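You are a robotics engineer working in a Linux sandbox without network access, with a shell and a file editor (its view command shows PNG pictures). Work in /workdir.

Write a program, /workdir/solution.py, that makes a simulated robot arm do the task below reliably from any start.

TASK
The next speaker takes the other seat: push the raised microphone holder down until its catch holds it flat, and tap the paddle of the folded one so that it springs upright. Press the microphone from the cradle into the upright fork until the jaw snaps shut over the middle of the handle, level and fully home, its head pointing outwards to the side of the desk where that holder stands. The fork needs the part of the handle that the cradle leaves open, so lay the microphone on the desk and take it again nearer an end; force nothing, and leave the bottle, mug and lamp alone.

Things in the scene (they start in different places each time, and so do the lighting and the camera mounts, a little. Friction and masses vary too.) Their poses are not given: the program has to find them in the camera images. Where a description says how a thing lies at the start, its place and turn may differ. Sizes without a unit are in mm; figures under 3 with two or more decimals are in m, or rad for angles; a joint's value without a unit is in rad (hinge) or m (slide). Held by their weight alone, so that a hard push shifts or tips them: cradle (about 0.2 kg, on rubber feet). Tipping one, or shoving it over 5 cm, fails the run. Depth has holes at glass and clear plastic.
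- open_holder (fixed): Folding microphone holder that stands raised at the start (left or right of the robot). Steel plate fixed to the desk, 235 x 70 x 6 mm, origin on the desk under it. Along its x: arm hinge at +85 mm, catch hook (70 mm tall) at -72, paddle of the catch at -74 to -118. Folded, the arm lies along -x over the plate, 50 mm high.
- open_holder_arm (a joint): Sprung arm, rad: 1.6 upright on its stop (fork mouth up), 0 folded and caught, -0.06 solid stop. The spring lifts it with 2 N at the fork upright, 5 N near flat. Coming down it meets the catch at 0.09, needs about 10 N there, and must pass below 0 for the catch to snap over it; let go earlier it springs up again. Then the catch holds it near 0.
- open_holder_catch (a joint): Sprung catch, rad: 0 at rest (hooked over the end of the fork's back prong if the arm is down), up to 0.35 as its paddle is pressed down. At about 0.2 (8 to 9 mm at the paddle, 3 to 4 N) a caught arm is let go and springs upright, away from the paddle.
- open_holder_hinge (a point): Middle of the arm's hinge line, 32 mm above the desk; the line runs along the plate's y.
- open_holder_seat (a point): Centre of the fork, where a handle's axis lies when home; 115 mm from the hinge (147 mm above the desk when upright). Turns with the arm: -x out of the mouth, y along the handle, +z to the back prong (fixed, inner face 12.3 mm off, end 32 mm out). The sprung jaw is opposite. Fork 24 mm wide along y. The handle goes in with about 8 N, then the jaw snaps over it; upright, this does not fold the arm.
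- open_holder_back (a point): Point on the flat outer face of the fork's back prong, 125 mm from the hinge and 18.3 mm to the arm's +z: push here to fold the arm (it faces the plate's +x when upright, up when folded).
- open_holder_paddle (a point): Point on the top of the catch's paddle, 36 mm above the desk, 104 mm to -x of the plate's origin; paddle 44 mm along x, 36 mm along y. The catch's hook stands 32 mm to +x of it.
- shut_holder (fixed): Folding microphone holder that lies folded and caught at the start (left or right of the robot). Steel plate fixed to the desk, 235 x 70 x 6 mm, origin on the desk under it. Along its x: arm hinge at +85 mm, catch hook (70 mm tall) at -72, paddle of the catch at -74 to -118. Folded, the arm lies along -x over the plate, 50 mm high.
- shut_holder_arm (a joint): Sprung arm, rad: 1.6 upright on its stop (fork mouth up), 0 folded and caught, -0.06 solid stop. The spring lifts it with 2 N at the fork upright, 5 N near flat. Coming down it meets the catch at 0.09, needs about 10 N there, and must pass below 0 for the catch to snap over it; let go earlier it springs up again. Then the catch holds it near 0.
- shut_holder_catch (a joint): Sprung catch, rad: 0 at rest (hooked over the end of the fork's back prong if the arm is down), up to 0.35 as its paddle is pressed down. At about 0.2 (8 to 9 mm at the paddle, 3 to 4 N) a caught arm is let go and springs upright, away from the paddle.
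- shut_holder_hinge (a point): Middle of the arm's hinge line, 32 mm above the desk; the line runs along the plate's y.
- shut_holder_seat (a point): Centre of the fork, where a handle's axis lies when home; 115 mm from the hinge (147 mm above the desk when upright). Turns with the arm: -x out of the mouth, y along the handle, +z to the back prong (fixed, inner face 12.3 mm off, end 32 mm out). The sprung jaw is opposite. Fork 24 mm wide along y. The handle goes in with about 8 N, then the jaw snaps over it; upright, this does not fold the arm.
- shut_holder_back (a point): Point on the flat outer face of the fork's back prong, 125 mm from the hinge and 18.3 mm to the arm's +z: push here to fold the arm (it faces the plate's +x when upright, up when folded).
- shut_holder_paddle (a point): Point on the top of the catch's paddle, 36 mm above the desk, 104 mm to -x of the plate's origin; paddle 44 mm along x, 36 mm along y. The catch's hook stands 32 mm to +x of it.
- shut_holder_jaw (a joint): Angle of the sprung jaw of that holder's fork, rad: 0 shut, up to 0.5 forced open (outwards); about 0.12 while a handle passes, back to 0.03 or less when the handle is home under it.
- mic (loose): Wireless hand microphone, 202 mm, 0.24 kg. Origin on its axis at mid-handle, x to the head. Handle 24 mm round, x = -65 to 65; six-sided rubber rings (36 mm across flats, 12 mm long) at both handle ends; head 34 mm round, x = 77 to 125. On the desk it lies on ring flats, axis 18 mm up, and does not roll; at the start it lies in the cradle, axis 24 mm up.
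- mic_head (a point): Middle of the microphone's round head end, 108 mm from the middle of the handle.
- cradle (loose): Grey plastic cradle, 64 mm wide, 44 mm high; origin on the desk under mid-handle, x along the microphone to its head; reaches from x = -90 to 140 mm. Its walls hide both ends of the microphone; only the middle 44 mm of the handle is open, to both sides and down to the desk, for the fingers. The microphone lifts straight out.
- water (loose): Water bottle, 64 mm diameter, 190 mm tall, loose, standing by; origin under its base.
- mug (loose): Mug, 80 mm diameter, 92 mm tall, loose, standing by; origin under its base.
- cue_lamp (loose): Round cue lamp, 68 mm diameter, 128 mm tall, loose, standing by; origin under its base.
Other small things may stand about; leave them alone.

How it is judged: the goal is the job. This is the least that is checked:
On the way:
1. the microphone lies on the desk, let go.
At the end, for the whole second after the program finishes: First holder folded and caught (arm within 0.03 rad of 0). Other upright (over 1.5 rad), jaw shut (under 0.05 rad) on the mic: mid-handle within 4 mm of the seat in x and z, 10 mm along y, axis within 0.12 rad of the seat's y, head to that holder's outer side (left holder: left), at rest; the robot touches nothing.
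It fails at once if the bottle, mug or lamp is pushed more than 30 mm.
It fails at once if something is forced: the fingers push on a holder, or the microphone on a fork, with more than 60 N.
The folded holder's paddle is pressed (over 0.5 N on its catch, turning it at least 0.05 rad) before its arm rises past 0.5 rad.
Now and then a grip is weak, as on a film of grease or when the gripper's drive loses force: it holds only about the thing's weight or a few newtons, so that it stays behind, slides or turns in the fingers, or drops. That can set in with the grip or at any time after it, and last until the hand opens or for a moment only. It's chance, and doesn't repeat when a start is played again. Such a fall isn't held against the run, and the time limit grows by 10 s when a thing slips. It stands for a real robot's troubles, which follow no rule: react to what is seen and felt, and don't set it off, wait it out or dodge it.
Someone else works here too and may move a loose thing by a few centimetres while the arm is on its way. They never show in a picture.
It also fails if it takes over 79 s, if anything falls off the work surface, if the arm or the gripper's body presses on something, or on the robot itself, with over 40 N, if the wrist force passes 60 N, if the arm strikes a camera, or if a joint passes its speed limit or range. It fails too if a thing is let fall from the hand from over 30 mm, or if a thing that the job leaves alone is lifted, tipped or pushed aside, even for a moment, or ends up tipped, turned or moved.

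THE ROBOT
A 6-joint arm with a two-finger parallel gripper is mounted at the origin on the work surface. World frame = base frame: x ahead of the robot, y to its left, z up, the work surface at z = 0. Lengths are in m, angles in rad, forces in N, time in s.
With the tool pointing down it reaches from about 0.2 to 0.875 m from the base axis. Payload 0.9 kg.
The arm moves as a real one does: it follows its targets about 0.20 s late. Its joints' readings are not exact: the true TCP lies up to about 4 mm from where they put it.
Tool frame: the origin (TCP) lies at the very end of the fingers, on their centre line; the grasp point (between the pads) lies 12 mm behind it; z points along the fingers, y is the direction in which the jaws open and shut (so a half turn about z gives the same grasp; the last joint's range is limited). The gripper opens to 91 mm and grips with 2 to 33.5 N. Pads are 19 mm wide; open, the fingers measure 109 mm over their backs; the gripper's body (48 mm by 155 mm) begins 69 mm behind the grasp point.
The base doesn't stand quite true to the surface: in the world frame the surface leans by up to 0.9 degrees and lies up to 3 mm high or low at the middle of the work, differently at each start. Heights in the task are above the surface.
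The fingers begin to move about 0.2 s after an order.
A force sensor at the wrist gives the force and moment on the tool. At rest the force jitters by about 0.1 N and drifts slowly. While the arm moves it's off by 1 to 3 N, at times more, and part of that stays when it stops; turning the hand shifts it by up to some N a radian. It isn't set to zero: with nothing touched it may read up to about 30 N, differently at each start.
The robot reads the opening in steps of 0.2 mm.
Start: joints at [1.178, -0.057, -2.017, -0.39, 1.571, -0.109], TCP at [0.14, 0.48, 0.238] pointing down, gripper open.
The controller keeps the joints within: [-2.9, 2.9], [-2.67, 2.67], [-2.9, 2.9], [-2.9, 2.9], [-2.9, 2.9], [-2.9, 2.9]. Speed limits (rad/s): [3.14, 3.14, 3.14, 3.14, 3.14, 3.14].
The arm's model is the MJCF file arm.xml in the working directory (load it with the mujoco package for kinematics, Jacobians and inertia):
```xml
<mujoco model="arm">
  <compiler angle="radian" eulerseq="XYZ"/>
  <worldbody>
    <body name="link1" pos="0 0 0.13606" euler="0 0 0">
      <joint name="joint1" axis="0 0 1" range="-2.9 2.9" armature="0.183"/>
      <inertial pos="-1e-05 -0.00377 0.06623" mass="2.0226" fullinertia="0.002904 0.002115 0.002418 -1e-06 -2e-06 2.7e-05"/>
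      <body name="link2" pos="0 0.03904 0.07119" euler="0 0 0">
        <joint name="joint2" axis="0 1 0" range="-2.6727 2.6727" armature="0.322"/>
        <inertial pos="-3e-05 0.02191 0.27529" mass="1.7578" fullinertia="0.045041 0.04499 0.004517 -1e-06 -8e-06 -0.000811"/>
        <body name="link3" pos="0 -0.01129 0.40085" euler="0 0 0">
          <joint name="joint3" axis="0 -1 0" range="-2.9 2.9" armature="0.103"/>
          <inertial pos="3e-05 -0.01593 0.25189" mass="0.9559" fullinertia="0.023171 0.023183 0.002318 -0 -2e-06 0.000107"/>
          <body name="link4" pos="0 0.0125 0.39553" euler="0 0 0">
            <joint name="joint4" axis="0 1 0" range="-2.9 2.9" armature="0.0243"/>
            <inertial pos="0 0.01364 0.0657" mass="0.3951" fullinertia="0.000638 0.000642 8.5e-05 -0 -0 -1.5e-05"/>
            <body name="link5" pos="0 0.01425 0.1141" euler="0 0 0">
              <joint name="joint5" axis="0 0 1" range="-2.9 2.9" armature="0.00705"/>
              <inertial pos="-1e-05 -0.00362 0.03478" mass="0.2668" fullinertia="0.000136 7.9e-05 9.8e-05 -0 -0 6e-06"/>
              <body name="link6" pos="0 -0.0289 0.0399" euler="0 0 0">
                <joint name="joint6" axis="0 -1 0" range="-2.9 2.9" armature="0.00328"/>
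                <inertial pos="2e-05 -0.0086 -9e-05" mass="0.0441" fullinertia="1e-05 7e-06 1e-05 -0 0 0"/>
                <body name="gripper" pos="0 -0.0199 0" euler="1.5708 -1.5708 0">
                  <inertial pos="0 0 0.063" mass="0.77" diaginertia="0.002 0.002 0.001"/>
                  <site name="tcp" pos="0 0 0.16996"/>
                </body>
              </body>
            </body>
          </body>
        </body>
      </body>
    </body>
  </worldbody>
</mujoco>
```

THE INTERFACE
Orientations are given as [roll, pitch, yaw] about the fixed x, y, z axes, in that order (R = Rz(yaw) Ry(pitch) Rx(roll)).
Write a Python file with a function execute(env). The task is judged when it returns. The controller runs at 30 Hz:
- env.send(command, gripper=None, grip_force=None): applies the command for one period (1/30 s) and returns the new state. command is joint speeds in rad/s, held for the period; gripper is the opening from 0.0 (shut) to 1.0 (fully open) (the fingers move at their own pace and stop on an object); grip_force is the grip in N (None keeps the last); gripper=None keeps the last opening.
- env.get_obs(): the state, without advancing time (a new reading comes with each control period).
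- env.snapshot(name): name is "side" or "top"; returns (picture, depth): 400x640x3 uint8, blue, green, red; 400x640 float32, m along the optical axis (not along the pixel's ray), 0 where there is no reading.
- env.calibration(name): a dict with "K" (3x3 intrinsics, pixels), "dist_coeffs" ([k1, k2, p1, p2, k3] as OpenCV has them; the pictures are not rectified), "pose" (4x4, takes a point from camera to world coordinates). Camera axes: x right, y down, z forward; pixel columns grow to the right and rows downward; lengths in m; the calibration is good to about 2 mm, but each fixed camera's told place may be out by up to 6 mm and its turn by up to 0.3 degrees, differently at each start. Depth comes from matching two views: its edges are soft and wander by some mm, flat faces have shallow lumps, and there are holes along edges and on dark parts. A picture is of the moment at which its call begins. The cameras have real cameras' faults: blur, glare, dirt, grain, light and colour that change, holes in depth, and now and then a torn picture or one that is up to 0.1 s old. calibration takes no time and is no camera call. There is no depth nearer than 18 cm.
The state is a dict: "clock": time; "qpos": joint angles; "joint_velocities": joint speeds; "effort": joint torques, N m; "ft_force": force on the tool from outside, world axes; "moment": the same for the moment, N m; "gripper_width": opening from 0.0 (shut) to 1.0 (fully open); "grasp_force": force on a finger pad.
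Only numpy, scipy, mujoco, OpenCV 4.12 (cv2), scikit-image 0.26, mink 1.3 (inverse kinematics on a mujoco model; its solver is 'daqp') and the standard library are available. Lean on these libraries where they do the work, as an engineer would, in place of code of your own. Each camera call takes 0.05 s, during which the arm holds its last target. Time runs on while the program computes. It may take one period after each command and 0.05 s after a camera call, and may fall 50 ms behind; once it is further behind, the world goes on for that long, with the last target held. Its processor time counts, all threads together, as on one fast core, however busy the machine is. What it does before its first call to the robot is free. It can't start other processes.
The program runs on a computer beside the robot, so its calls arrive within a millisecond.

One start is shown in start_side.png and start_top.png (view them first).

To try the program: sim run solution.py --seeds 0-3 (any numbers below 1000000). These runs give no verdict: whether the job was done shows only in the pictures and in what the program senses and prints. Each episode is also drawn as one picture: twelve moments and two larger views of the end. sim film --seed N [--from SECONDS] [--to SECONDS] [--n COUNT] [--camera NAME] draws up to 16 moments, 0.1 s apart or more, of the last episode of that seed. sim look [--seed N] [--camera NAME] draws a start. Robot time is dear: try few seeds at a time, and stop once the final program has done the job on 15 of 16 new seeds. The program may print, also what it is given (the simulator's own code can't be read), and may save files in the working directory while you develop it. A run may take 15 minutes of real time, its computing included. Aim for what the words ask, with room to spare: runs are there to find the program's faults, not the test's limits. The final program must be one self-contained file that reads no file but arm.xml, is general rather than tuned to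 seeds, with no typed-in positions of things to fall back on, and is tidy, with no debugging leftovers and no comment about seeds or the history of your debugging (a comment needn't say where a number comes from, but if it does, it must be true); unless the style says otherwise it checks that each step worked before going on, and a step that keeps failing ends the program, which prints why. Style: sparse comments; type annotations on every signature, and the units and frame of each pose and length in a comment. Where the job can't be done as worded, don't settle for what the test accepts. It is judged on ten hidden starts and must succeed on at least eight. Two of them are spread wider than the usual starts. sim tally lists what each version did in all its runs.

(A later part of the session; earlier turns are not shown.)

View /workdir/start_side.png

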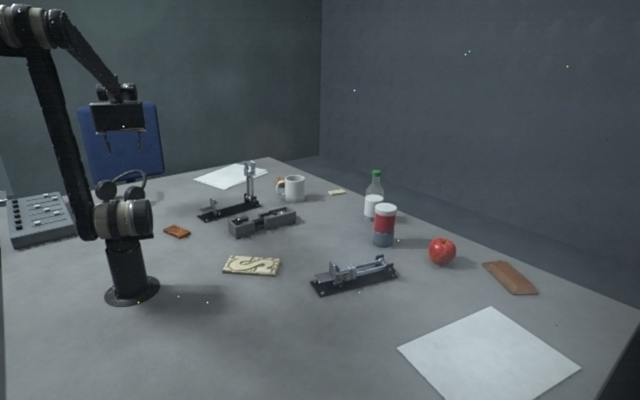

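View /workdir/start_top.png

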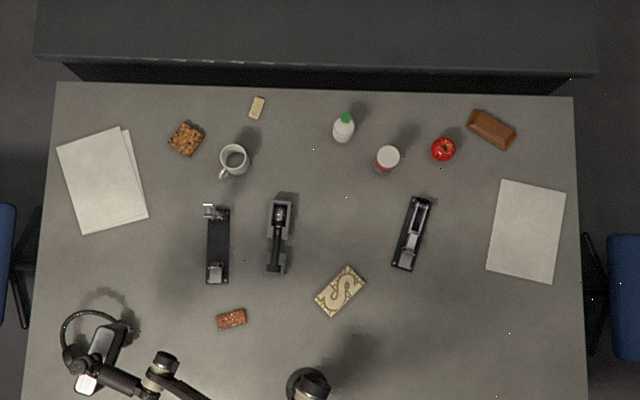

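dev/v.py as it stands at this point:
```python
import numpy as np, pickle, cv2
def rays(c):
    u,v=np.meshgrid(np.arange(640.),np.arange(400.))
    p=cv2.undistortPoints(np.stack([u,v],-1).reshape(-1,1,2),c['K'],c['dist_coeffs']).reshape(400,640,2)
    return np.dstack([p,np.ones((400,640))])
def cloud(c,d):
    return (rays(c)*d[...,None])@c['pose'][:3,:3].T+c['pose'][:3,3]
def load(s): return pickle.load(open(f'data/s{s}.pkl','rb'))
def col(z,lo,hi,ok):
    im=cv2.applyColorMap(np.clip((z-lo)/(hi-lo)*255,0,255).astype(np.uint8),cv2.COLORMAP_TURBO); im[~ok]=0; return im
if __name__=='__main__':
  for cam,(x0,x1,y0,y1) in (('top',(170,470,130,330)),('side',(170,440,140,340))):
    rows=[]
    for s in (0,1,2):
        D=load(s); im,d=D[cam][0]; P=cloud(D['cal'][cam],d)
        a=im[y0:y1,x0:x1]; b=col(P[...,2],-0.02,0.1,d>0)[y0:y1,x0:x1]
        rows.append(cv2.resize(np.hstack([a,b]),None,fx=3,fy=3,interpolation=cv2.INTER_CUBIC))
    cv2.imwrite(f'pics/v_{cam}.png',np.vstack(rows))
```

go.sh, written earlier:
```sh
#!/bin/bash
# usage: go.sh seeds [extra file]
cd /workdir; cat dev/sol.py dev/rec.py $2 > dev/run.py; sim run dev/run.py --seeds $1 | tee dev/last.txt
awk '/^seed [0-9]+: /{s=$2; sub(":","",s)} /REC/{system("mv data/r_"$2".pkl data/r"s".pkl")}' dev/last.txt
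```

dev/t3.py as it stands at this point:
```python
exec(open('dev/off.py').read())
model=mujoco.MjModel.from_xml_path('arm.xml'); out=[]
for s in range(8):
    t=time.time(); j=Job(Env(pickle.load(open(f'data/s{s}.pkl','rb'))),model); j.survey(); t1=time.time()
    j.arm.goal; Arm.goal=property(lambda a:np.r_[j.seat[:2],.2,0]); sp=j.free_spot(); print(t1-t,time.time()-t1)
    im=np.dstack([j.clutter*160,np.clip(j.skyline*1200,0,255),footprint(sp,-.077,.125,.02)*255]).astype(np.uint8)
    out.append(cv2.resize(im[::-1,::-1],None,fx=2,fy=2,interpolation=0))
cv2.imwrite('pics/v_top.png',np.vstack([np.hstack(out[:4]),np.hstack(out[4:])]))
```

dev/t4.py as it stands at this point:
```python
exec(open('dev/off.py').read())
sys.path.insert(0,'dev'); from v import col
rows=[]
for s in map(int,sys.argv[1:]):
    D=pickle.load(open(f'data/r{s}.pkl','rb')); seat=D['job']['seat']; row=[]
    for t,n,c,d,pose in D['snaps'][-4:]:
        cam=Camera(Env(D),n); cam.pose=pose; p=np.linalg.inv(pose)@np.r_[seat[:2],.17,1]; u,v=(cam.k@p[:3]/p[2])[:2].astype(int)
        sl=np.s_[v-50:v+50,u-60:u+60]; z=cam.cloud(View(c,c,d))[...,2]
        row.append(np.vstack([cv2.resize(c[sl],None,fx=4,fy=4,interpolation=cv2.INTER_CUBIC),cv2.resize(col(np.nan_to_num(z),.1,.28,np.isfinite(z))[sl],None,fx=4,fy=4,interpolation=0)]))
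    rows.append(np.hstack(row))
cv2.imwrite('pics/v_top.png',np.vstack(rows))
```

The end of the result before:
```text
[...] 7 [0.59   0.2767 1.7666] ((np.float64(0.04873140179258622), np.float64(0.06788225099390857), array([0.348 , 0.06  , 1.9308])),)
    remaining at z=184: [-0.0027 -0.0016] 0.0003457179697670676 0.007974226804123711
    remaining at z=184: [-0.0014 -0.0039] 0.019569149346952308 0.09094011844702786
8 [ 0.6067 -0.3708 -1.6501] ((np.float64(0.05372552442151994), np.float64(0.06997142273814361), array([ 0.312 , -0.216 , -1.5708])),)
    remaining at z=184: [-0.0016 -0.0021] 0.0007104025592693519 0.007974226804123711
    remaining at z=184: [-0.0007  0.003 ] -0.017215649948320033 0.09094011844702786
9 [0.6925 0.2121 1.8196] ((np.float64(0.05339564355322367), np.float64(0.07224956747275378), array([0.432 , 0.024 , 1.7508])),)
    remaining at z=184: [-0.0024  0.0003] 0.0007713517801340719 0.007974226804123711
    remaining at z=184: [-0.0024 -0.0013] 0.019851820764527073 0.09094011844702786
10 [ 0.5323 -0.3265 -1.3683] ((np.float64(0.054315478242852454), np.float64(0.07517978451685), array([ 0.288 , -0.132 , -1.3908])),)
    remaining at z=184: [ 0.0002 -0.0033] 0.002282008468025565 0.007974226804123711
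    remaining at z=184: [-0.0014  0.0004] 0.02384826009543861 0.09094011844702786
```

```bash
cd /workdir; echo 0 > dev/fault_n; echo "[('insert',1,0.6,1.2,'weak'),('lay',1,0.45,0.35,'open')]" > dev/fault_list
for s in 11 12; do dev/go.sh $s dev/fault.py | grep -vE "error mm|holder \[|gone|spot"; done; dev/go.sh 13-18 | grep -vE "holder \[| fold$| paddle$| feel$| find$| lay$| insert$|found|REC|drawn"
```

```text
seed 11: ran (75.48 s, 1.62 s of it while the program computed)
  peaks (forces smoothed over 0.04 s; joint_speed as a share of its limit): {'wrist_N': 23.56, 'joint_speed': 0.68}
  printed:
    FAULT ('insert', 1, 0.6, 1.2, 'weak')
    0.0 cradle [0.46, 0.07, -0.17] [0.4064 0.093  0.014 ]
    0.0 fold
    8.0 stop 0.0435 [-0.0835  0.3849  0.2317] 0.0
    8.1 paddle
    12.4 feel
    18.8 take 0.0 0.07
    23.9 gripped 0.0232 [-0.4309 -0.0525  0.4167] [-0.0008 -0.0002 -0.0011  0.0013]
    24.6 failed
    trying again: the microphone slipped out of the fingers
    26.6 find
    26.6 cradle [0.45, 0.0, -0.02] [0.406  0.0954 0.018 ]
    26.6 gap 0.0309
    26.6 found Lie(pose=array([0.406 , 0.0954, 0.018 ]), z=0.024, slope=0.0)
    26.6 take 0.0 0.07
    31.2 gripped 0.0232 [-0.3476 -0.1091  0.5792] [-0.0006  0.0002 -0.0008 -0.0013]
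    32.0 lay
    34.0 tilt 724 [-0.2147 -0.0835  0.0157]
    36.1 laid 0.0079 0.0052
    38.2 find
    38.2 cradle [-0.04, -0.28, -0.42] [0.407  0.0976 0.019 ]
    38.2 gap 0.0084
    38.2 mic [0.09, -0.46, -1.09]
    38.2 found Lie(pose=array([ 0.4824, -0.0816, -1.7653]), z=0.018, slope=0.0)
    38.2 take 0.03 0.07
    42.9 gripped 0.0232 [-0.6263 -0.3619  1.4819] [-0.0001  0.0015 -0.0007  0.0032]
    43.7 insert
    44.8 failed
    trying again: the microphone slipped out of the fingers
    46.4 find
    46.4 cradle [0.0, -0.23, -0.41] [0.4066 0.0976 0.02  ]
    46.4 gap 0.0073
    46.4 mic [-0.03, -0.28, -0.53]
    46.4 found Lie(pose=array([ 0.4464, -0.242 , -1.8096]), z=0.018, slope=0.0)
    46.4 take 0.015 0.07
    51.4 gripped 0.0232 [-0.284   0.1282  0.255 ] [-0.0001  0.0005 -0.0007  0.0018]
    52.2 lay
    54.4 tilt 641 [-0.047   0.1069  0.187 ]
    57.5 laid 0.0016 0.0053
    59.6 find
    59.6 cradle [-0.01, -0.24, -0.41] [0.407  0.0976 0.018 ]
    59.6 gap 0.0059
    59.6 mic [0.08, -0.54, -0.69]
    59.6 found Lie(pose=array([ 0.506 , -0.0966, -1.7493]), z=0.018, slope=0.0)
    59.6 take 0.03 0.07
    64.4 gripped 0.0232 [-1.0967 -0.4153  1.6623] [-0.0003  0.001  -0.0008  0.0023]
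    65.2 insert
    67.3 tilt 707 [-0.0738  0.0098  0.1205]
    71.5 home 0.1335 [ 0.4901 -0.3599  0.1342 -1.7923] [ 0.4909 -0.3595  0.1335 -1.7899]
    73.8 find
    73.8 fork 0.2283 [-0.0006 -0.0001  0.1461] -0.005 0.0366
    73.8 found Lie(pose=array([ 0.4967, -0.3301, -1.7973]), z=np.float64(0.14612230009160643), slope=np.float64(0.036553504332056584))
    done: the microphone is in the upright holder
    REC d595aa
seed 11 drawn, picture: /workdir/pics/film_20_11.png
1 run
seed 12: ran (45.65 s, 0.82 s of it while the program computed)
  peaks (forces smoothed over 0.04 s; joint_speed as a share of its limit): {'wrist_N': 24.69, 'joint_speed': 0.69}
  printed:
    FAULT ('lay', 1, 0.45, 0.35, 'open')
    0.0 cradle [0.69, 0.11, 0.05] [ 0.4176 -0.0774 -0.1295]
    0.0 fold
    9.2 stop 0.0391 [-0.1107 -0.4313  0.2856] 0.0
    9.3 paddle
    13.7 feel
    20.2 take 0.0 0.07
    25.3 gripped 0.0232 [-1.1259  0.4561  1.8422] [-0.0003  0.0017 -0.0011 -0.    ]
    26.1 lay
    27.4 failed
    trying again: the microphone slipped out of the fingers
    29.4 find
    29.4 cradle [0.12, -0.18, -0.36] [ 0.418  -0.077  -0.1325]
    29.4 gap 0.0073
    29.4 mic [0.23, -0.13, -0.71]
    29.4 found Lie(pose=array([0.473 , 0.0494, 0.1373]), z=0.018, slope=0.0)
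    29.4 take 0.03 0.07
    34.2 gripped 0.0232 [-1.141   0.4104  1.1884] [-0.0002  0.0016 -0.0007  0.0022]
    35.0 insert
    37.2 tilt 329 [-0.0544  0.038   0.2234]
    41.6 home 0.1329 [0.6126 0.322  0.1343 1.339 ] [0.6136 0.3226 0.1329 1.3372]
    44.0 find
    44.0 fork 0.7257 [-0.0009 -0.0006  0.1457] -0.002 0.0137
    44.0 found Lie(pose=array([0.6061, 0.2918, 1.337 ]), z=np.float64(0.1457233946209603), slope=np.float64(0.013719228630516785))
    done: the microphone is in the upright holder
    REC ad8de7
seed 12 drawn, picture: /workdir/pics/film_21_12.png
1 run
seed 13: ran (47.33 s, 0.89 s of it while the program computed)
  peaks (forces smoothed over 0.04 s; joint_speed as a share of its limit): {'wrist_N': 25.72, 'joint_speed': 0.61}
  printed:
    0.0 cradle [0.53, -0.04, -0.19] [ 0.5316  0.0574 -0.3851]
    5.1 error mm [-4.4167  1.9109 -0.    ]
    8.9 stop 0.0463 [-0.2393  0.1236  0.335 ] 0.0
    9.0 error mm [0.     0.     2.2978]
    12.0 error mm [0.    0.    0.638]
    16.7 error mm [-2.6584  0.8139 -0.    ]
    19.4 error mm [-3.0496 -9.8911 -0.    ]
    19.7 spot (np.float64(0.0531598161119043), np.float64(0.07200000000000001), array([0.372 , 0.18  , 1.3908]))
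    19.7 take 0.0 0.07
    22.0 gone 0.0191 924
    23.7 gone 0.0035 924
    24.5 gripped 0.0232 [-0.9698  0.2622  1.1817] [-0.0006  0.0001 -0.001   0.0023]
    27.3 tilt 590 [-0.2699 -0.1447  0.0753]
    29.4 laid 0.0075 0.005
    31.4 cradle [0.0, -0.37, -0.29] [ 0.5296  0.0544 -0.3851]
    31.4 gap 0.0001
    31.4 mic [0.35, -0.29, -1.02]
    31.4 take 0.03 0.07
    33.8 gone 0.009 232
    35.4 gone 0.0044 232
    36.3 gripped 0.0232 [ 0.8241 -0.2689  0.4676] [ 0.0004 -0.0016 -0.0006 -0.0002]
    38.8 tilt 265 [-0.0678  0.0233  0.2273]
    43.2 home 0.1333 [0.6913 0.288  0.1344 1.2717] [0.6922 0.2873 0.1332 1.2693]
    45.7 fork 0.4653 [-0.0003 -0.0011  0.1441] 0.003 0.0235
    done: the microphone is in the upright holder
seed 14: ran (47.38 s, 0.88 s of it while the program computed)
  peaks (forces smoothed over 0.04 s; joint_speed as a share of its limit): {'wrist_N': 26.14, 'joint_speed': 0.66}
  printed:
    0.0 cradle [0.67, 0.07, 0.11] [0.465  0.0314 0.4786]
    5.0 error mm [ 0.9565 -0.2127  0.    ]
    8.8 stop 0.047 [ 0.4501 -0.0581 -0.206 ] 0.0
    8.9 error mm [0.     0.     2.9602]
    12.1 error mm [0.     0.     2.0008]
    16.8 error mm [-1.8782 -0.2576  0.    ]
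    19.5 error mm [ 1.1367 -8.2734 -0.    ]
    19.8 spot (np.float64(0.04884075075470444), np.float64(0.07200000000000001), array([0.348 , 0.168 , 1.0308]))
    19.8 take 0.0 0.07
    22.4 gone 0.0049 919
    24.1 gone 0.0014 919
    24.9 gripped 0.0232 [ 0.2343  1.7579 -0.2273] [-0.0009  0.0023 -0.0011  0.0019]
    27.3 tilt 628 [-0.1304  0.0498  0.2245]
    29.5 laid 0.0048 0.0049
    31.6 cradle [0.02, -0.25, -0.43] [0.466  0.0296 0.4816]
    31.6 gap 0.0037
    31.6 mic [0.37, -0.59, -0.87]
    31.6 take 0.03 0.07
    33.9 gone 0.0 230
    35.6 gone 0.0131 230
    36.4 gripped 0.0232 [-0.7859 -0.2508  0.8175] [-0.0014  0.0015 -0.0009  0.0013]
    39.0 tilt 339 [-0.0669  0.019   0.24  ]
    43.3 home 0.1329 [0.5272 0.4351 0.1341 1.7073] [0.5282 0.4354 0.1328 1.7049]
    45.7 fork 0.6221 [-0.0006 -0.0013  0.1478] -0.005 0.001
    done: the microphone is in the upright holder
seed 15: ran (47.07 s, 0.83 s of it while the program computed)
  peaks (forces smoothed over 0.04 s; joint_speed as a share of its limit): {'wrist_N': 23.69, 'joint_speed': 0.68}
  printed:
    0.0 cradle [0.67, 0.06, -0.24] [ 0.4814  0.0086 -0.0543]
    4.2 error mm [-0.9254  0.7888 -0.    ]
    8.6 stop 0.0397 [ 0.0219  0.1089 -0.1279] 0.0
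    8.7 error mm [-0.     -0.     -4.3121]
    11.6 error mm [0.     0.     1.3866]
    16.1 error mm [ 3.006  -0.2779  0.    ]
    19.0 error mm [-0.2839 -3.0681 -0.    ]
    19.4 spot (np.float64(0.04217758654693231), np.float64(0.05939696961967), array([ 0.564 , -0.156 , -1.0308]))
    19.4 take 0.0 0.07
    21.9 gone 0.002 1055
    23.6 gone 0.0011 1055
    24.4 gripped 0.0232 [0.2008 0.9892 0.3044] [-0.0004  0.0008 -0.0009  0.0028]
    26.7 tilt 768 [-0.1188  0.0056  0.117 ]
    29.0 laid 0.0049 0.0051
    31.1 cradle [0.1, -0.29, -0.39] [ 0.4814  0.0066 -0.05  ]
    31.1 gap 0.0084
    31.1 mic [0.37, -0.31, -0.65]
    31.1 take 0.03 0.07
    33.5 gone 0.0078 566
    35.2 gone 0.0082 566
    36.0 gripped 0.0232 [0.0222 0.2323 2.8216] [ 0.0003  0.0004 -0.0005 -0.0003]
    38.8 tilt 764 [-0.0726  0.0057  0.108 ]
    43.1 home 0.1334 [ 0.5616 -0.3649  0.1345 -1.6631] [ 0.5623 -0.3647  0.1333 -1.6609]
    45.5 fork 0.6609 [0.0004 0.     0.1448] 0.002 0.0023
    done: the microphone is in the upright holder
seed 16: ran (47.26 s, 0.79 s of it while the program computed)
  peaks (forces smoothed over 0.04 s; joint_speed as a share of its limit): {'wrist_N': 24.72, 'joint_speed': 0.62}
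  printed:
    0.0 cradle [0.71, 0.26, 0.02] [ 0.57   -0.076   0.3521]
    4.6 error mm [8.9286 2.2754 0.    ]
    9.1 stop 0.0387 [ 0.1376  0.2726 -0.1702] 0.0
    9.2 error mm [-0.     -0.     -5.3229]
    12.0 error mm [0.     0.     1.3967]
    16.7 error mm [-2.8025 -0.5983  0.    ]
    19.3 error mm [-2.2931 10.7304  0.    ]
    19.6 spot (np.float64(0.05299138986217503), np.float64(0.06997142273814361), array([0.384 , 0.048 , 1.7508]))
    19.6 take 0.0 0.07
    22.1 gone 0.0069 969
    23.8 gone 0.0 969
    24.6 gripped 0.0232 [-1.0566 -0.8381  1.8758] [-0.0006 -0.0017 -0.0009 -0.002 ]
    27.2 tilt 679 [-0.1196  0.0068  0.1275]
    29.4 laid 0.005 0.0051
    31.5 cradle [0.18, -0.14, -0.4] [ 0.568  -0.072   0.3411]
    31.5 gap 0.0009
    31.5 mic [0.46, -0.17, -0.89]
    31.5 take 0.03 0.07
    33.8 gone 0.0027 414
    35.5 gone 0.0 414
    36.3 gripped 0.0232 [ 0.886   0.4674 -0.0669] [-0.0002 -0.0003 -0.0006  0.001 ]
    38.9 tilt 373 [-0.0656  0.0247  0.1933]
    43.3 home 0.133 [0.6185 0.3064 0.1344 1.7813] [0.6193 0.3061 0.1329 1.7781]
    45.7 fork 0.5622 [-0.0018 -0.0006  0.1417] 0.002 0.0104
    done: the microphone is in the upright holder
seed 17: ran (47.62 s, 0.82 s of it while the program computed)
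  peaks (forces smoothed over 0.04 s; joint_speed as a share of its limit): {'wrist_N': 25.07, 'joint_speed': 0.69}
  printed:
    0.0 cradle [0.73, 0.11, 0.02] [0.4384 0.049  0.5116]
    3.9 error mm [6.9635 0.0506 0.    ]
    8.0 stop 0.0429 [0.0921 0.3064 0.4721] 0.0
    8.1 error mm [-0.     -0.     -1.0764]
    11.3 error mm [0.     0.     2.1904]
    15.8 error mm [2.9612 0.1934 0.    ]
    18.7 error mm [ 0.2751 -4.2085 -0.    ]
    19.0 spot (np.float64(0.05578769397153759), np.float64(0.06997142273814361), array([ 0.576 , -0.108 , -1.5708]))
    19.0 take 0.0 0.07
    21.7 gone 0.0 922
    23.4 gone 0.0 922
    24.2 gripped 0.0232 [-0.902   0.6504  1.7748] [-0.0008  0.0006 -0.001   0.0006]
    27.1 tilt 676 [-0.0911  0.0345  0.1498]
    29.4 laid 0.0048 0.005
    31.5 cradle [0.13, -0.17, -0.28] [0.439  0.0494 0.5116]
    31.5 gap 0.0016
    31.5 mic [0.33, -0.26, -0.84]
    31.5 take 0.03 0.07
    33.8 gone 0.0025 433
    35.5 gone 0.0056 433
    36.3 gripped 0.0232 [-1.8652  0.8175  2.1876] [-0.0005 -0.0007 -0.0007  0.0028]
    39.3 tilt 853 [-0.0805 -0.0002  0.0964]
    43.6 home 0.1335 [ 0.5788 -0.3802  0.1343 -1.5055] [ 0.5795 -0.3796  0.1334 -1.5023]
    46.0 fork 0.6441 [-0.0003  0.001   0.1455] 0.0 0.0089
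    done: the microphone is in the upright holder
seed 18: ran (48.19 s, 0.76 s of it while the program computed)
  peaks (forces smoothed over 0.04 s; joint_speed as a share of its limit): {'wrist_N': 26.93, 'joint_speed': 0.76}
  printed:
    0.0 cradle [0.65, 0.24, 0.01] [0.488  0.1144 0.2708]
    5.3 error mm [-12.6285   7.8274  -0.    ]
    9.2 stop 0.0449 [-0.4905  0.1487  0.2238] 0.0
    9.3 error mm [0.     0.     0.9167]
    12.7 error mm [-0.     -0.     -0.6725]
    17.0 error mm [ 9.0335  0.4176 -0.    ]
    19.6 error mm [  0.5115 -11.0487  -0.    ]
    19.9 spot (np.float64(0.04828330291786211), np.float64(0.07022819946431776), array([ 0.528 , -0.108 ,  1.5708]))
    19.9 take 0.0 0.07
    22.2 gone 0.0134 826
    23.9 gone 0.006 826
    24.7 gripped 0.0232 [-0.2262  0.0336  0.9213] [-0.001   0.0019 -0.001   0.0012]
    27.2 tilt 694 [-0.1939 -0.0265  0.0736]
    29.4 laid 0.0051 0.005
    31.5 cradle [0.03, -0.2, -0.37] [0.488  0.114  0.2718]
    31.5 gap 0.0055
    31.5 mic [0.28, -0.17, -0.4]
    31.5 take 0.03 0.07
    33.9 gone 0.0256 399
    35.5 gone 0.0186 399
    36.4 gripped 0.0232 [ 0.6521 -0.3967  2.2321] [ 0.0005  0.0013 -0.0004  0.0021]
    39.9 tilt 338 [-0.0668  0.0388  0.2295]
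    44.2 home 0.1324 [0.5145 0.4043 0.1346 1.6171] [0.515  0.4041 0.1323 1.6155]
    46.6 fork 0.5992 [-0.0044  0.0008  0.1478] 0.0 0.0145
    done: the microphone is in the upright holder
6 run
```

```bash
cd /workdir; cat > dev/lookonly.py <<'E'

def _r2(self):
    self.survey(); self.free_spot(self.cradle)
_run=_r2
E
dev/go.sh 100-119 dev/lookonly.py | grep -E "holder \[|cradle|spot|gave" | sed 's/np.float64//g'
cat > dev/t9.py <<'E'
exec(open('dev/off.py').read())
out=[]
for s in list(range(100,120)):
    D=pickle.load(open(f'data/r{s}.pkl','rb')); c=D['snaps'][2][2].copy(); cam=Camera(Env(D),'top'); cam.pose=D['snaps'][2][4]
    for k,sh in(('old',RAISED),('new',FOLDED),('cradle',CRADLE)):
        p=to_desk(D['job'][k],sh.edges.mean(1)); q=(p-cam.pose[:3,3])@cam.pose[:3,:3]
        for u,v in cv2.projectPoints(q,np.zeros(3),np.zeros(3),cam.k,cam.distortion)[0][::2,0].round().astype(int): c[v,u]=(0,0,255)
    out.append(c[100:380,130:510])
cv2.imwrite('pics/v_top.png',np.vstack([np.hstack(out[i:i+5]) for i in range(0,20,5)]))
E
python dev/t9.py
```

View /workdir/pics/v_top.png

View /workdir/pics/film_20_11.png

```text
    0.0 raised holder [0.24, -0.26, -0.31] [ 0.4204  0.3026 -0.1323]
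    0.0 folded holder [0.57, 0.08, -0.31] [ 0.5024 -0.4006  0.2418]
    0.0 cradle [0.65, 0.04, 0.11] [ 0.5926 -0.1486  0.1393]
    0.0 spot ((0.04909237445564543), (0.07022819946431776), array([ 0.552 ,  0.072 , -1.3908]))
    0.0 raised holder [0.06, -0.37, -0.33] [ 0.397  -0.3744 -0.4156]
    0.0 folded holder [0.59, 0.16, -0.33] [ 0.4352  0.2874 -0.0823]
    0.0 cradle [0.66, 0.08, 0.11] [0.5386 0.0116 0.0483]
    0.0 spot ((0.04911696826880708), (0.066), array([0.348 , 0.072 , 1.7508]))
    0.0 raised holder [0.25, -0.27, -0.4] [ 0.5668  0.2526 -0.5533]
    0.0 folded holder [0.48, 0.02, -0.28] [ 0.5496 -0.252   0.0373]
    0.0 cradle [0.64, -0.02, -0.02] [ 0.458  -0.1036 -0.3521]
    0.0 spot ((0.05375979180870794), (0.07022819946431776), array([ 0.324 , -0.264 , -1.5708]))
    0.0 raised holder [0.24, -0.24, -0.3] [ 0.532  -0.1994  0.1393]
    0.0 folded holder [0.6, 0.13, -0.36] [0.5396 0.314  0.1033]
    0.0 cradle [0.66, -0.0, 0.09] [ 0.5554 -0.019  -0.1245]
    0.0 spot ((0.0529590243053413), (0.07249827584156744), array([0.384 , 0.12  , 1.7508]))
    0.0 raised holder [0.29, -0.3, -0.35] [ 0.4244  0.2076 -0.5086]
    0.0 folded holder [0.51, 0.0, -0.17] [ 0.4824 -0.273  -0.0493]
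    0.0 cradle [0.73, 0.05, 0.09] [ 0.458  -0.0434  0.2588]
    0.0 spot ((0.054048741163818914), (0.07200000000000001), array([ 0.288 , -0.144 , -1.5708]))
    0.0 raised holder [0.19, -0.17, -0.31] [0.4544 0.28   0.0173]
    0.0 folded holder [0.53, 0.07, -0.4] [ 0.537  -0.3464  0.02  ]
    0.0 cradle [0.64, -0.01, 0.0] [ 0.563   0.0314 -0.035 ]
    0.0 spot ((0.04227171047325095), (0.06), array([ 0.528 , -0.144 , -2.1108]))
    0.0 raised holder [0.39, -0.26, -0.2] [ 0.4376 -0.2756  0.2055]
    0.0 folded holder [0.5, -0.03, -0.1] [ 0.4786  0.279  -0.1835]
    0.0 cradle [0.76, 0.14, -0.03] [0.4926 0.0586 0.3241]
    0.0 spot ((0.04403861495953899), (0.06118823416311341), array([0.3   , 0.108 , 1.5708]))
    0.0 raised holder [0.38, -0.12, -0.17] [0.4614 0.279  0.1245]
    0.0 folded holder [0.66, 0.14, -0.23] [ 0.4668 -0.3956  0.2918]
    0.0 cradle [0.69, 0.07, 0.15] [ 0.418   0.005  -0.4163]
    0.0 spot ((0.05662695478613927), (0.07249827584156744), array([ 0.408 , -0.168 , -1.2108]))
    0.0 raised holder [0.16, -0.35, -0.33] [ 0.554   0.201  -0.2365]
    0.0 folded holder [0.52, 0.0, -0.32] [ 0.4544 -0.426   0.2338]
    0.0 cradle [0.59, 0.02, 0.07] [ 0.498  -0.0756 -0.6029]
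    0.0 spot ((0.04344855253957479), (0.06462197768561405), array([ 0.372 , -0.252 , -2.1108]))
    0.0 raised holder [0.41, -0.26, -0.29] [ 0.4944 -0.2394 -0.1195]
    0.0 folded holder [0.62, 0.12, -0.24] [ 0.4356  0.334  -0.0003]
    0.0 cradle [0.68, 0.09, 0.12] [ 0.5336 -0.0616 -0.2738]
    0.0 spot ((0.055108944097125065), (0.07200000000000001), array([0.384 , 0.096 , 1.5708]))
    0.0 raised holder [0.29, -0.04, -0.31] [ 0.4296 -0.2254  0.4041]
    0.0 folded holder [0.61, 0.08, -0.39] [0.4842 0.3116 0.1203]
    0.0 cradle [0.65, 0.14, 0.08] [ 0.5966 -0.063  -0.0403]
    0.0 spot ((0.05339621157130936), (0.07022819946431776), array([0.624 , 0.132 , 1.2108]))
    0.0 raised holder [0.34, -0.21, -0.23] [0.5546 0.1996 0.1575]
    0.0 folded holder [0.62, 0.14, -0.27] [ 0.5346 -0.319   0.2778]
    0.0 cradle [0.56, 0.06, 0.05] [ 0.445  -0.0736 -0.5156]
    0.0 spot ((0.05423164417793998), (0.07249827584156744), array([ 0.312 , -0.156 , -1.2108]))
    0.0 raised holder [0.24, -0.36, -0.38] [ 0.425   0.3806 -0.128 ]
    0.0 folded holder [0.63, 0.15, -0.36] [ 0.5324 -0.319  -0.1385]
    0.0 cradle [0.62, 0.12, 0.01] [0.5876 0.003  0.4693]
    0.0 spot ((0.048107187444508884), (0.07421590126111789), array([ 0.408 ,  0.12  , -1.7508]))
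    0.0 raised holder [0.4, -0.3, -0.31] [ 0.5006  0.3    -0.1543]
    0.0 folded holder [0.54, 0.04, -0.39] [ 0.4698 -0.3524 -0.1995]
    0.0 cradle [0.6, 0.11, -0.06] [ 0.5604 -0.026   0.1373]
    0.0 spot ((0.048621957323861105), (0.07224956747275378), array([ 0.408 ,  0.108 , -1.7508]))
    0.0 raised holder [0.24, -0.4, -0.43] [ 0.412  -0.299  -0.0295]
    0.0 folded holder [0.51, 0.07, -0.27] [0.3976 0.3394 0.0093]
    0.0 cradle [0.69, 0.28, 0.01] [ 0.4604 -0.1464 -0.4053]
    0.0 spot ((0.05527437246015442), (0.07299315036357863), array([0.48  , 0.084 , 1.5708]))
    0.0 raised holder [0.28, -0.37, -0.38] [ 0.4162 -0.3544 -0.0153]
    0.0 folded holder [0.38, 0.0, -0.47] [ 0.466   0.2996 -0.0513]
    0.0 cradle [0.45, 0.11, -0.11] [0.534  0.0224 0.1173]
    0.0 spot ((0.04963982817240605), (0.06788225099390857), array([0.324 , 0.096 , 1.7508]))
    0.0 raised holder [-0.08, -0.2, -0.27] [0.422  0.3666 0.3906]
    gave up: the raised holder is not to be seen
    0.0 raised holder [0.16, -0.14, -0.18] [0.4234 0.36   0.3913]
    0.0 folded holder [0.56, 0.09, -0.28] [ 0.4836 -0.3846 -0.0703]
    0.0 cradle [0.73, 0.13, 0.01] [ 0.436  -0.0926  0.4413]
    0.0 spot ((0.0515647145918378), (0.07249827584156744), array([ 0.252 , -0.216 , -1.5708]))
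    0.0 raised holder [0.15, -0.32, -0.3] [ 0.4276 -0.3496 -0.4113]
    0.0 folded holder [0.41, -0.03, -0.27] [0.4288 0.4464 0.2558]
    0.0 cradle [0.53, 0.13, -0.06] [0.5766 0.1124 0.0593]
    0.0 spot ((0.054187177635832445), (0.07224956747275378), array([0.396 , 0.192 , 1.7508]))
    0.0 raised holder [0.27, -0.3, -0.33] [ 0.4456  0.3874 -0.3808]
    0.0 folded holder [0.49, 0.0, -0.39] [ 0.448  -0.3676 -0.2918]
    0.0 cradle [0.65, 0.1, -0.09] [ 0.5244 -0.0656  0.2165]
    0.0 spot ((0.04775138725151014), (0.07224956747275378), array([ 0.42  ,  0.108 , -1.9308]))
Traceback (most recent call last):
  File "/workdir/dev/t9.py", line 6, in <module>
    p=to_desk(D['job'][k],sh.edges.mean(1)); q=(p-cam.pose[:3,3])@cam.pose[:3,:3]
              ~~~~~~~~^^^
KeyError: 'old'
```

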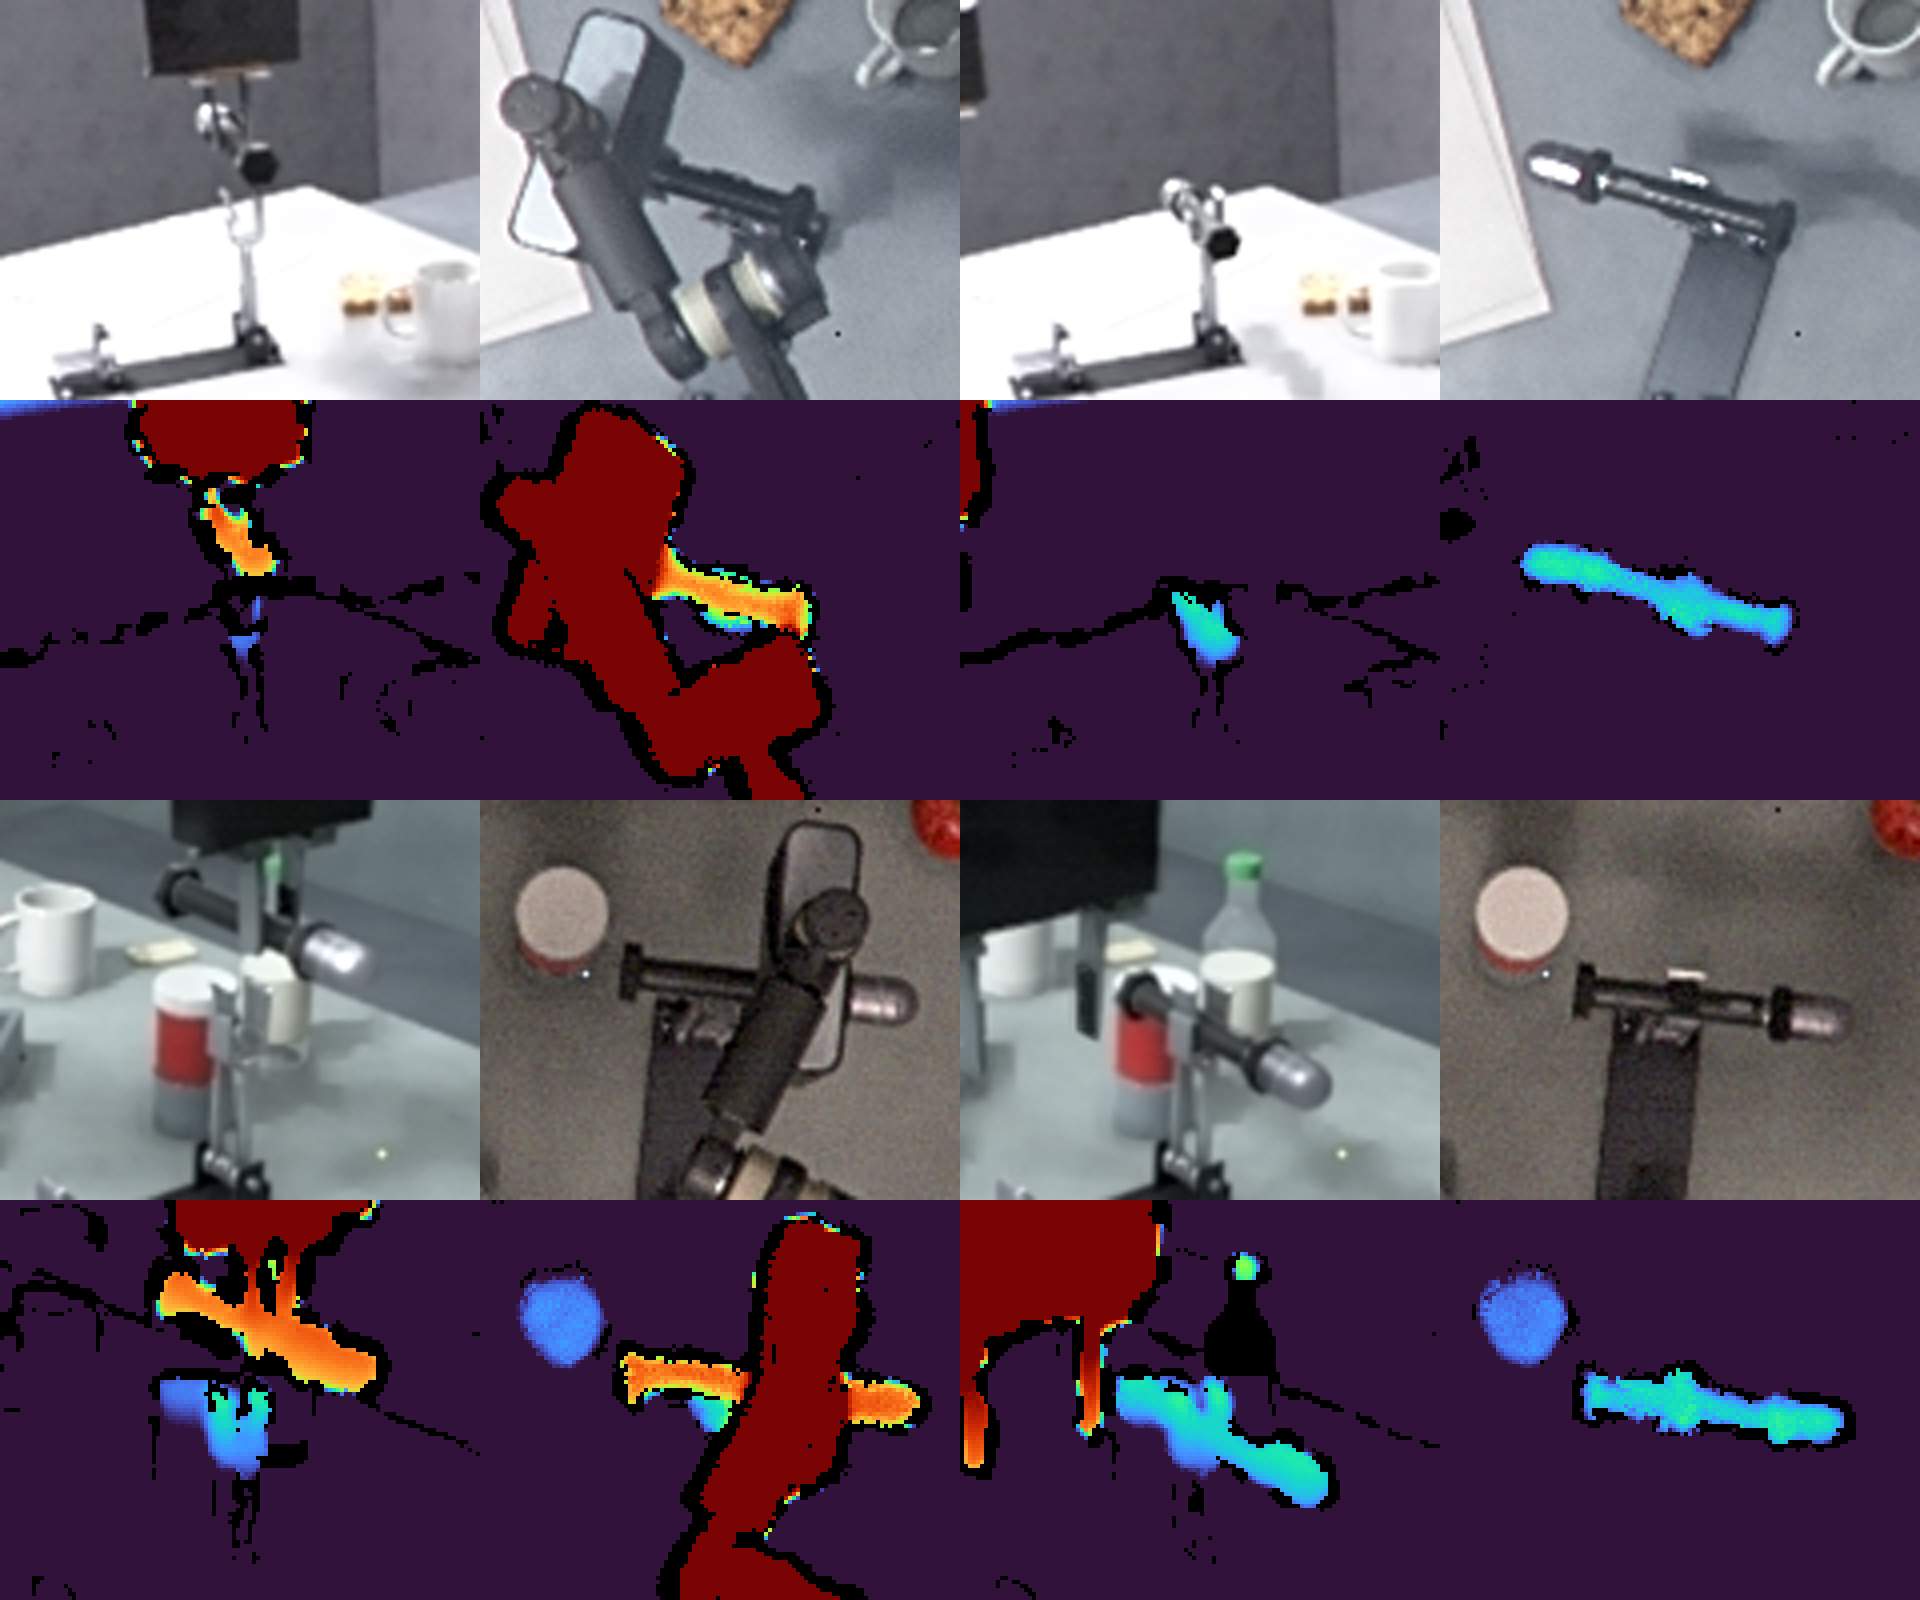

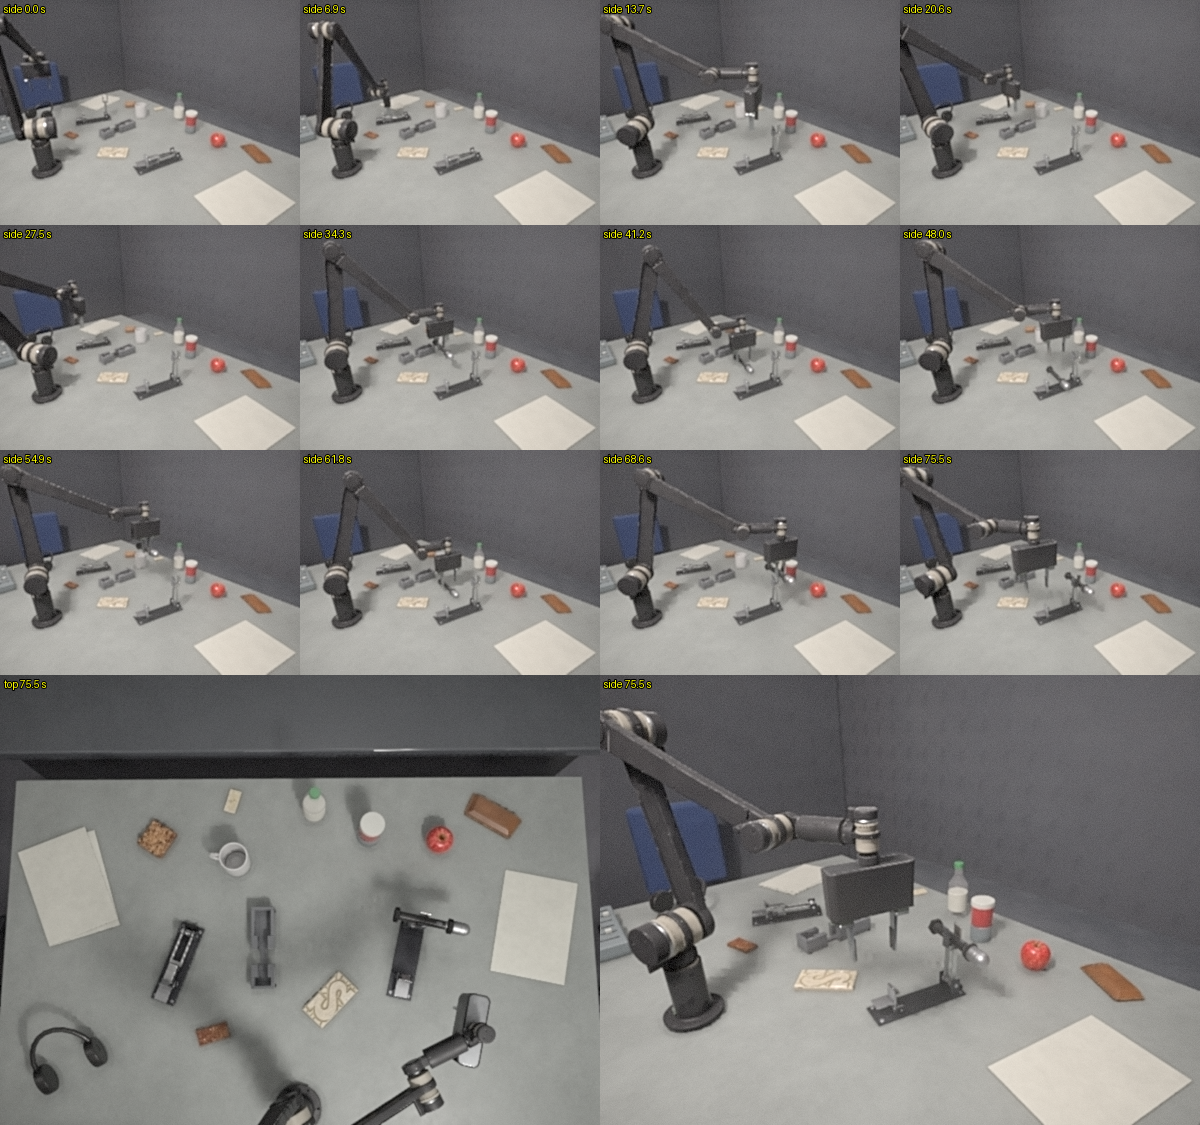

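```bash
cd /workdir; cat > dev/t9.py <<'E'
exec(open('dev/off.py').read())
sys.path.insert(0,'dev'); from v import col
def V(x): return View(x[2],cv2.GaussianBlur(np.log(cv2.cvtColor(x[2],6).astype(np.float32)+25),(0,0),.6),x[3])
out=[]
for s in [101,105,108,116,117,118,11]:
    D=pickle.load(open(f'data/r{s}.pkl','rb')); v=V(D['snaps'][2]); cam=Camera(Env(D),'top'); cam.pose=D['snaps'][2][4]; H=cam.height_map(v)
    c=match_heights(H,RAISED); f=[fit_edges(cam,v,RAISED.edges,p) for _,p in c]; print(s,[(round(float(a[0]),2),round(b[0],2)) for a,b in zip(c,f)],f[0][1]-c[0][1]); pose=f[0][1]
    X,Y=np.meshgrid(np.arange(.16,-.14,-.0005),np.arange(.065,-.065,-.0005),indexing='ij'); W=to_desk(pose,np.dstack([X,Y,X*0+.004]))
    o=cam.sample(v.colour,W)
    for p in RAISED.edges.mean(1):
        if p[2]<.01: cv2.circle(o,(round((.065-p[1])/.0005),round((.16-p[0])/.0005)),1,(0,0,255),-1)
    h=on_map(H,W); out.append(np.vstack([o,col(h,-.01,.1,h>-1)]))
cv2.imwrite('pics/v_top.png',np.hstack(out))
E
python dev/t9.py
```

View /workdir/pics/v_top.png

```text
101 [(0.31, 0.37), (0.43, 0.06), (0.45, 0.11)] [-0.005   0.0156  0.108 ]
105 [(0.2, 0.39), (0.34, 0.16), (0.43, 0.13)] [-0.0136 -0.008  -0.07  ]
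108 [(0.19, 0.35), (0.44, 0.08), (0.44, 0.11)] [-0.016 -0.003 -0.062]
116 [(0.33, 0.25), (0.34, 0.14), (0.38, 0.11)] [-0.01   -0.0174 -0.133 ]
117 [(0.29, 0.45), (0.34, 0.2), (0.34, 0.17)] [-0.0146 -0.012  -0.045 ]
118 [(0.29, 0.45), (0.42, 0.1), (0.43, 0.13)] [-0.0164  0.0104  0.025 ]
11 [(0.2, 0.38), (0.44, 0.05), (0.45, 0.07)] [-0.0106 -0.01   -0.105 ]
```

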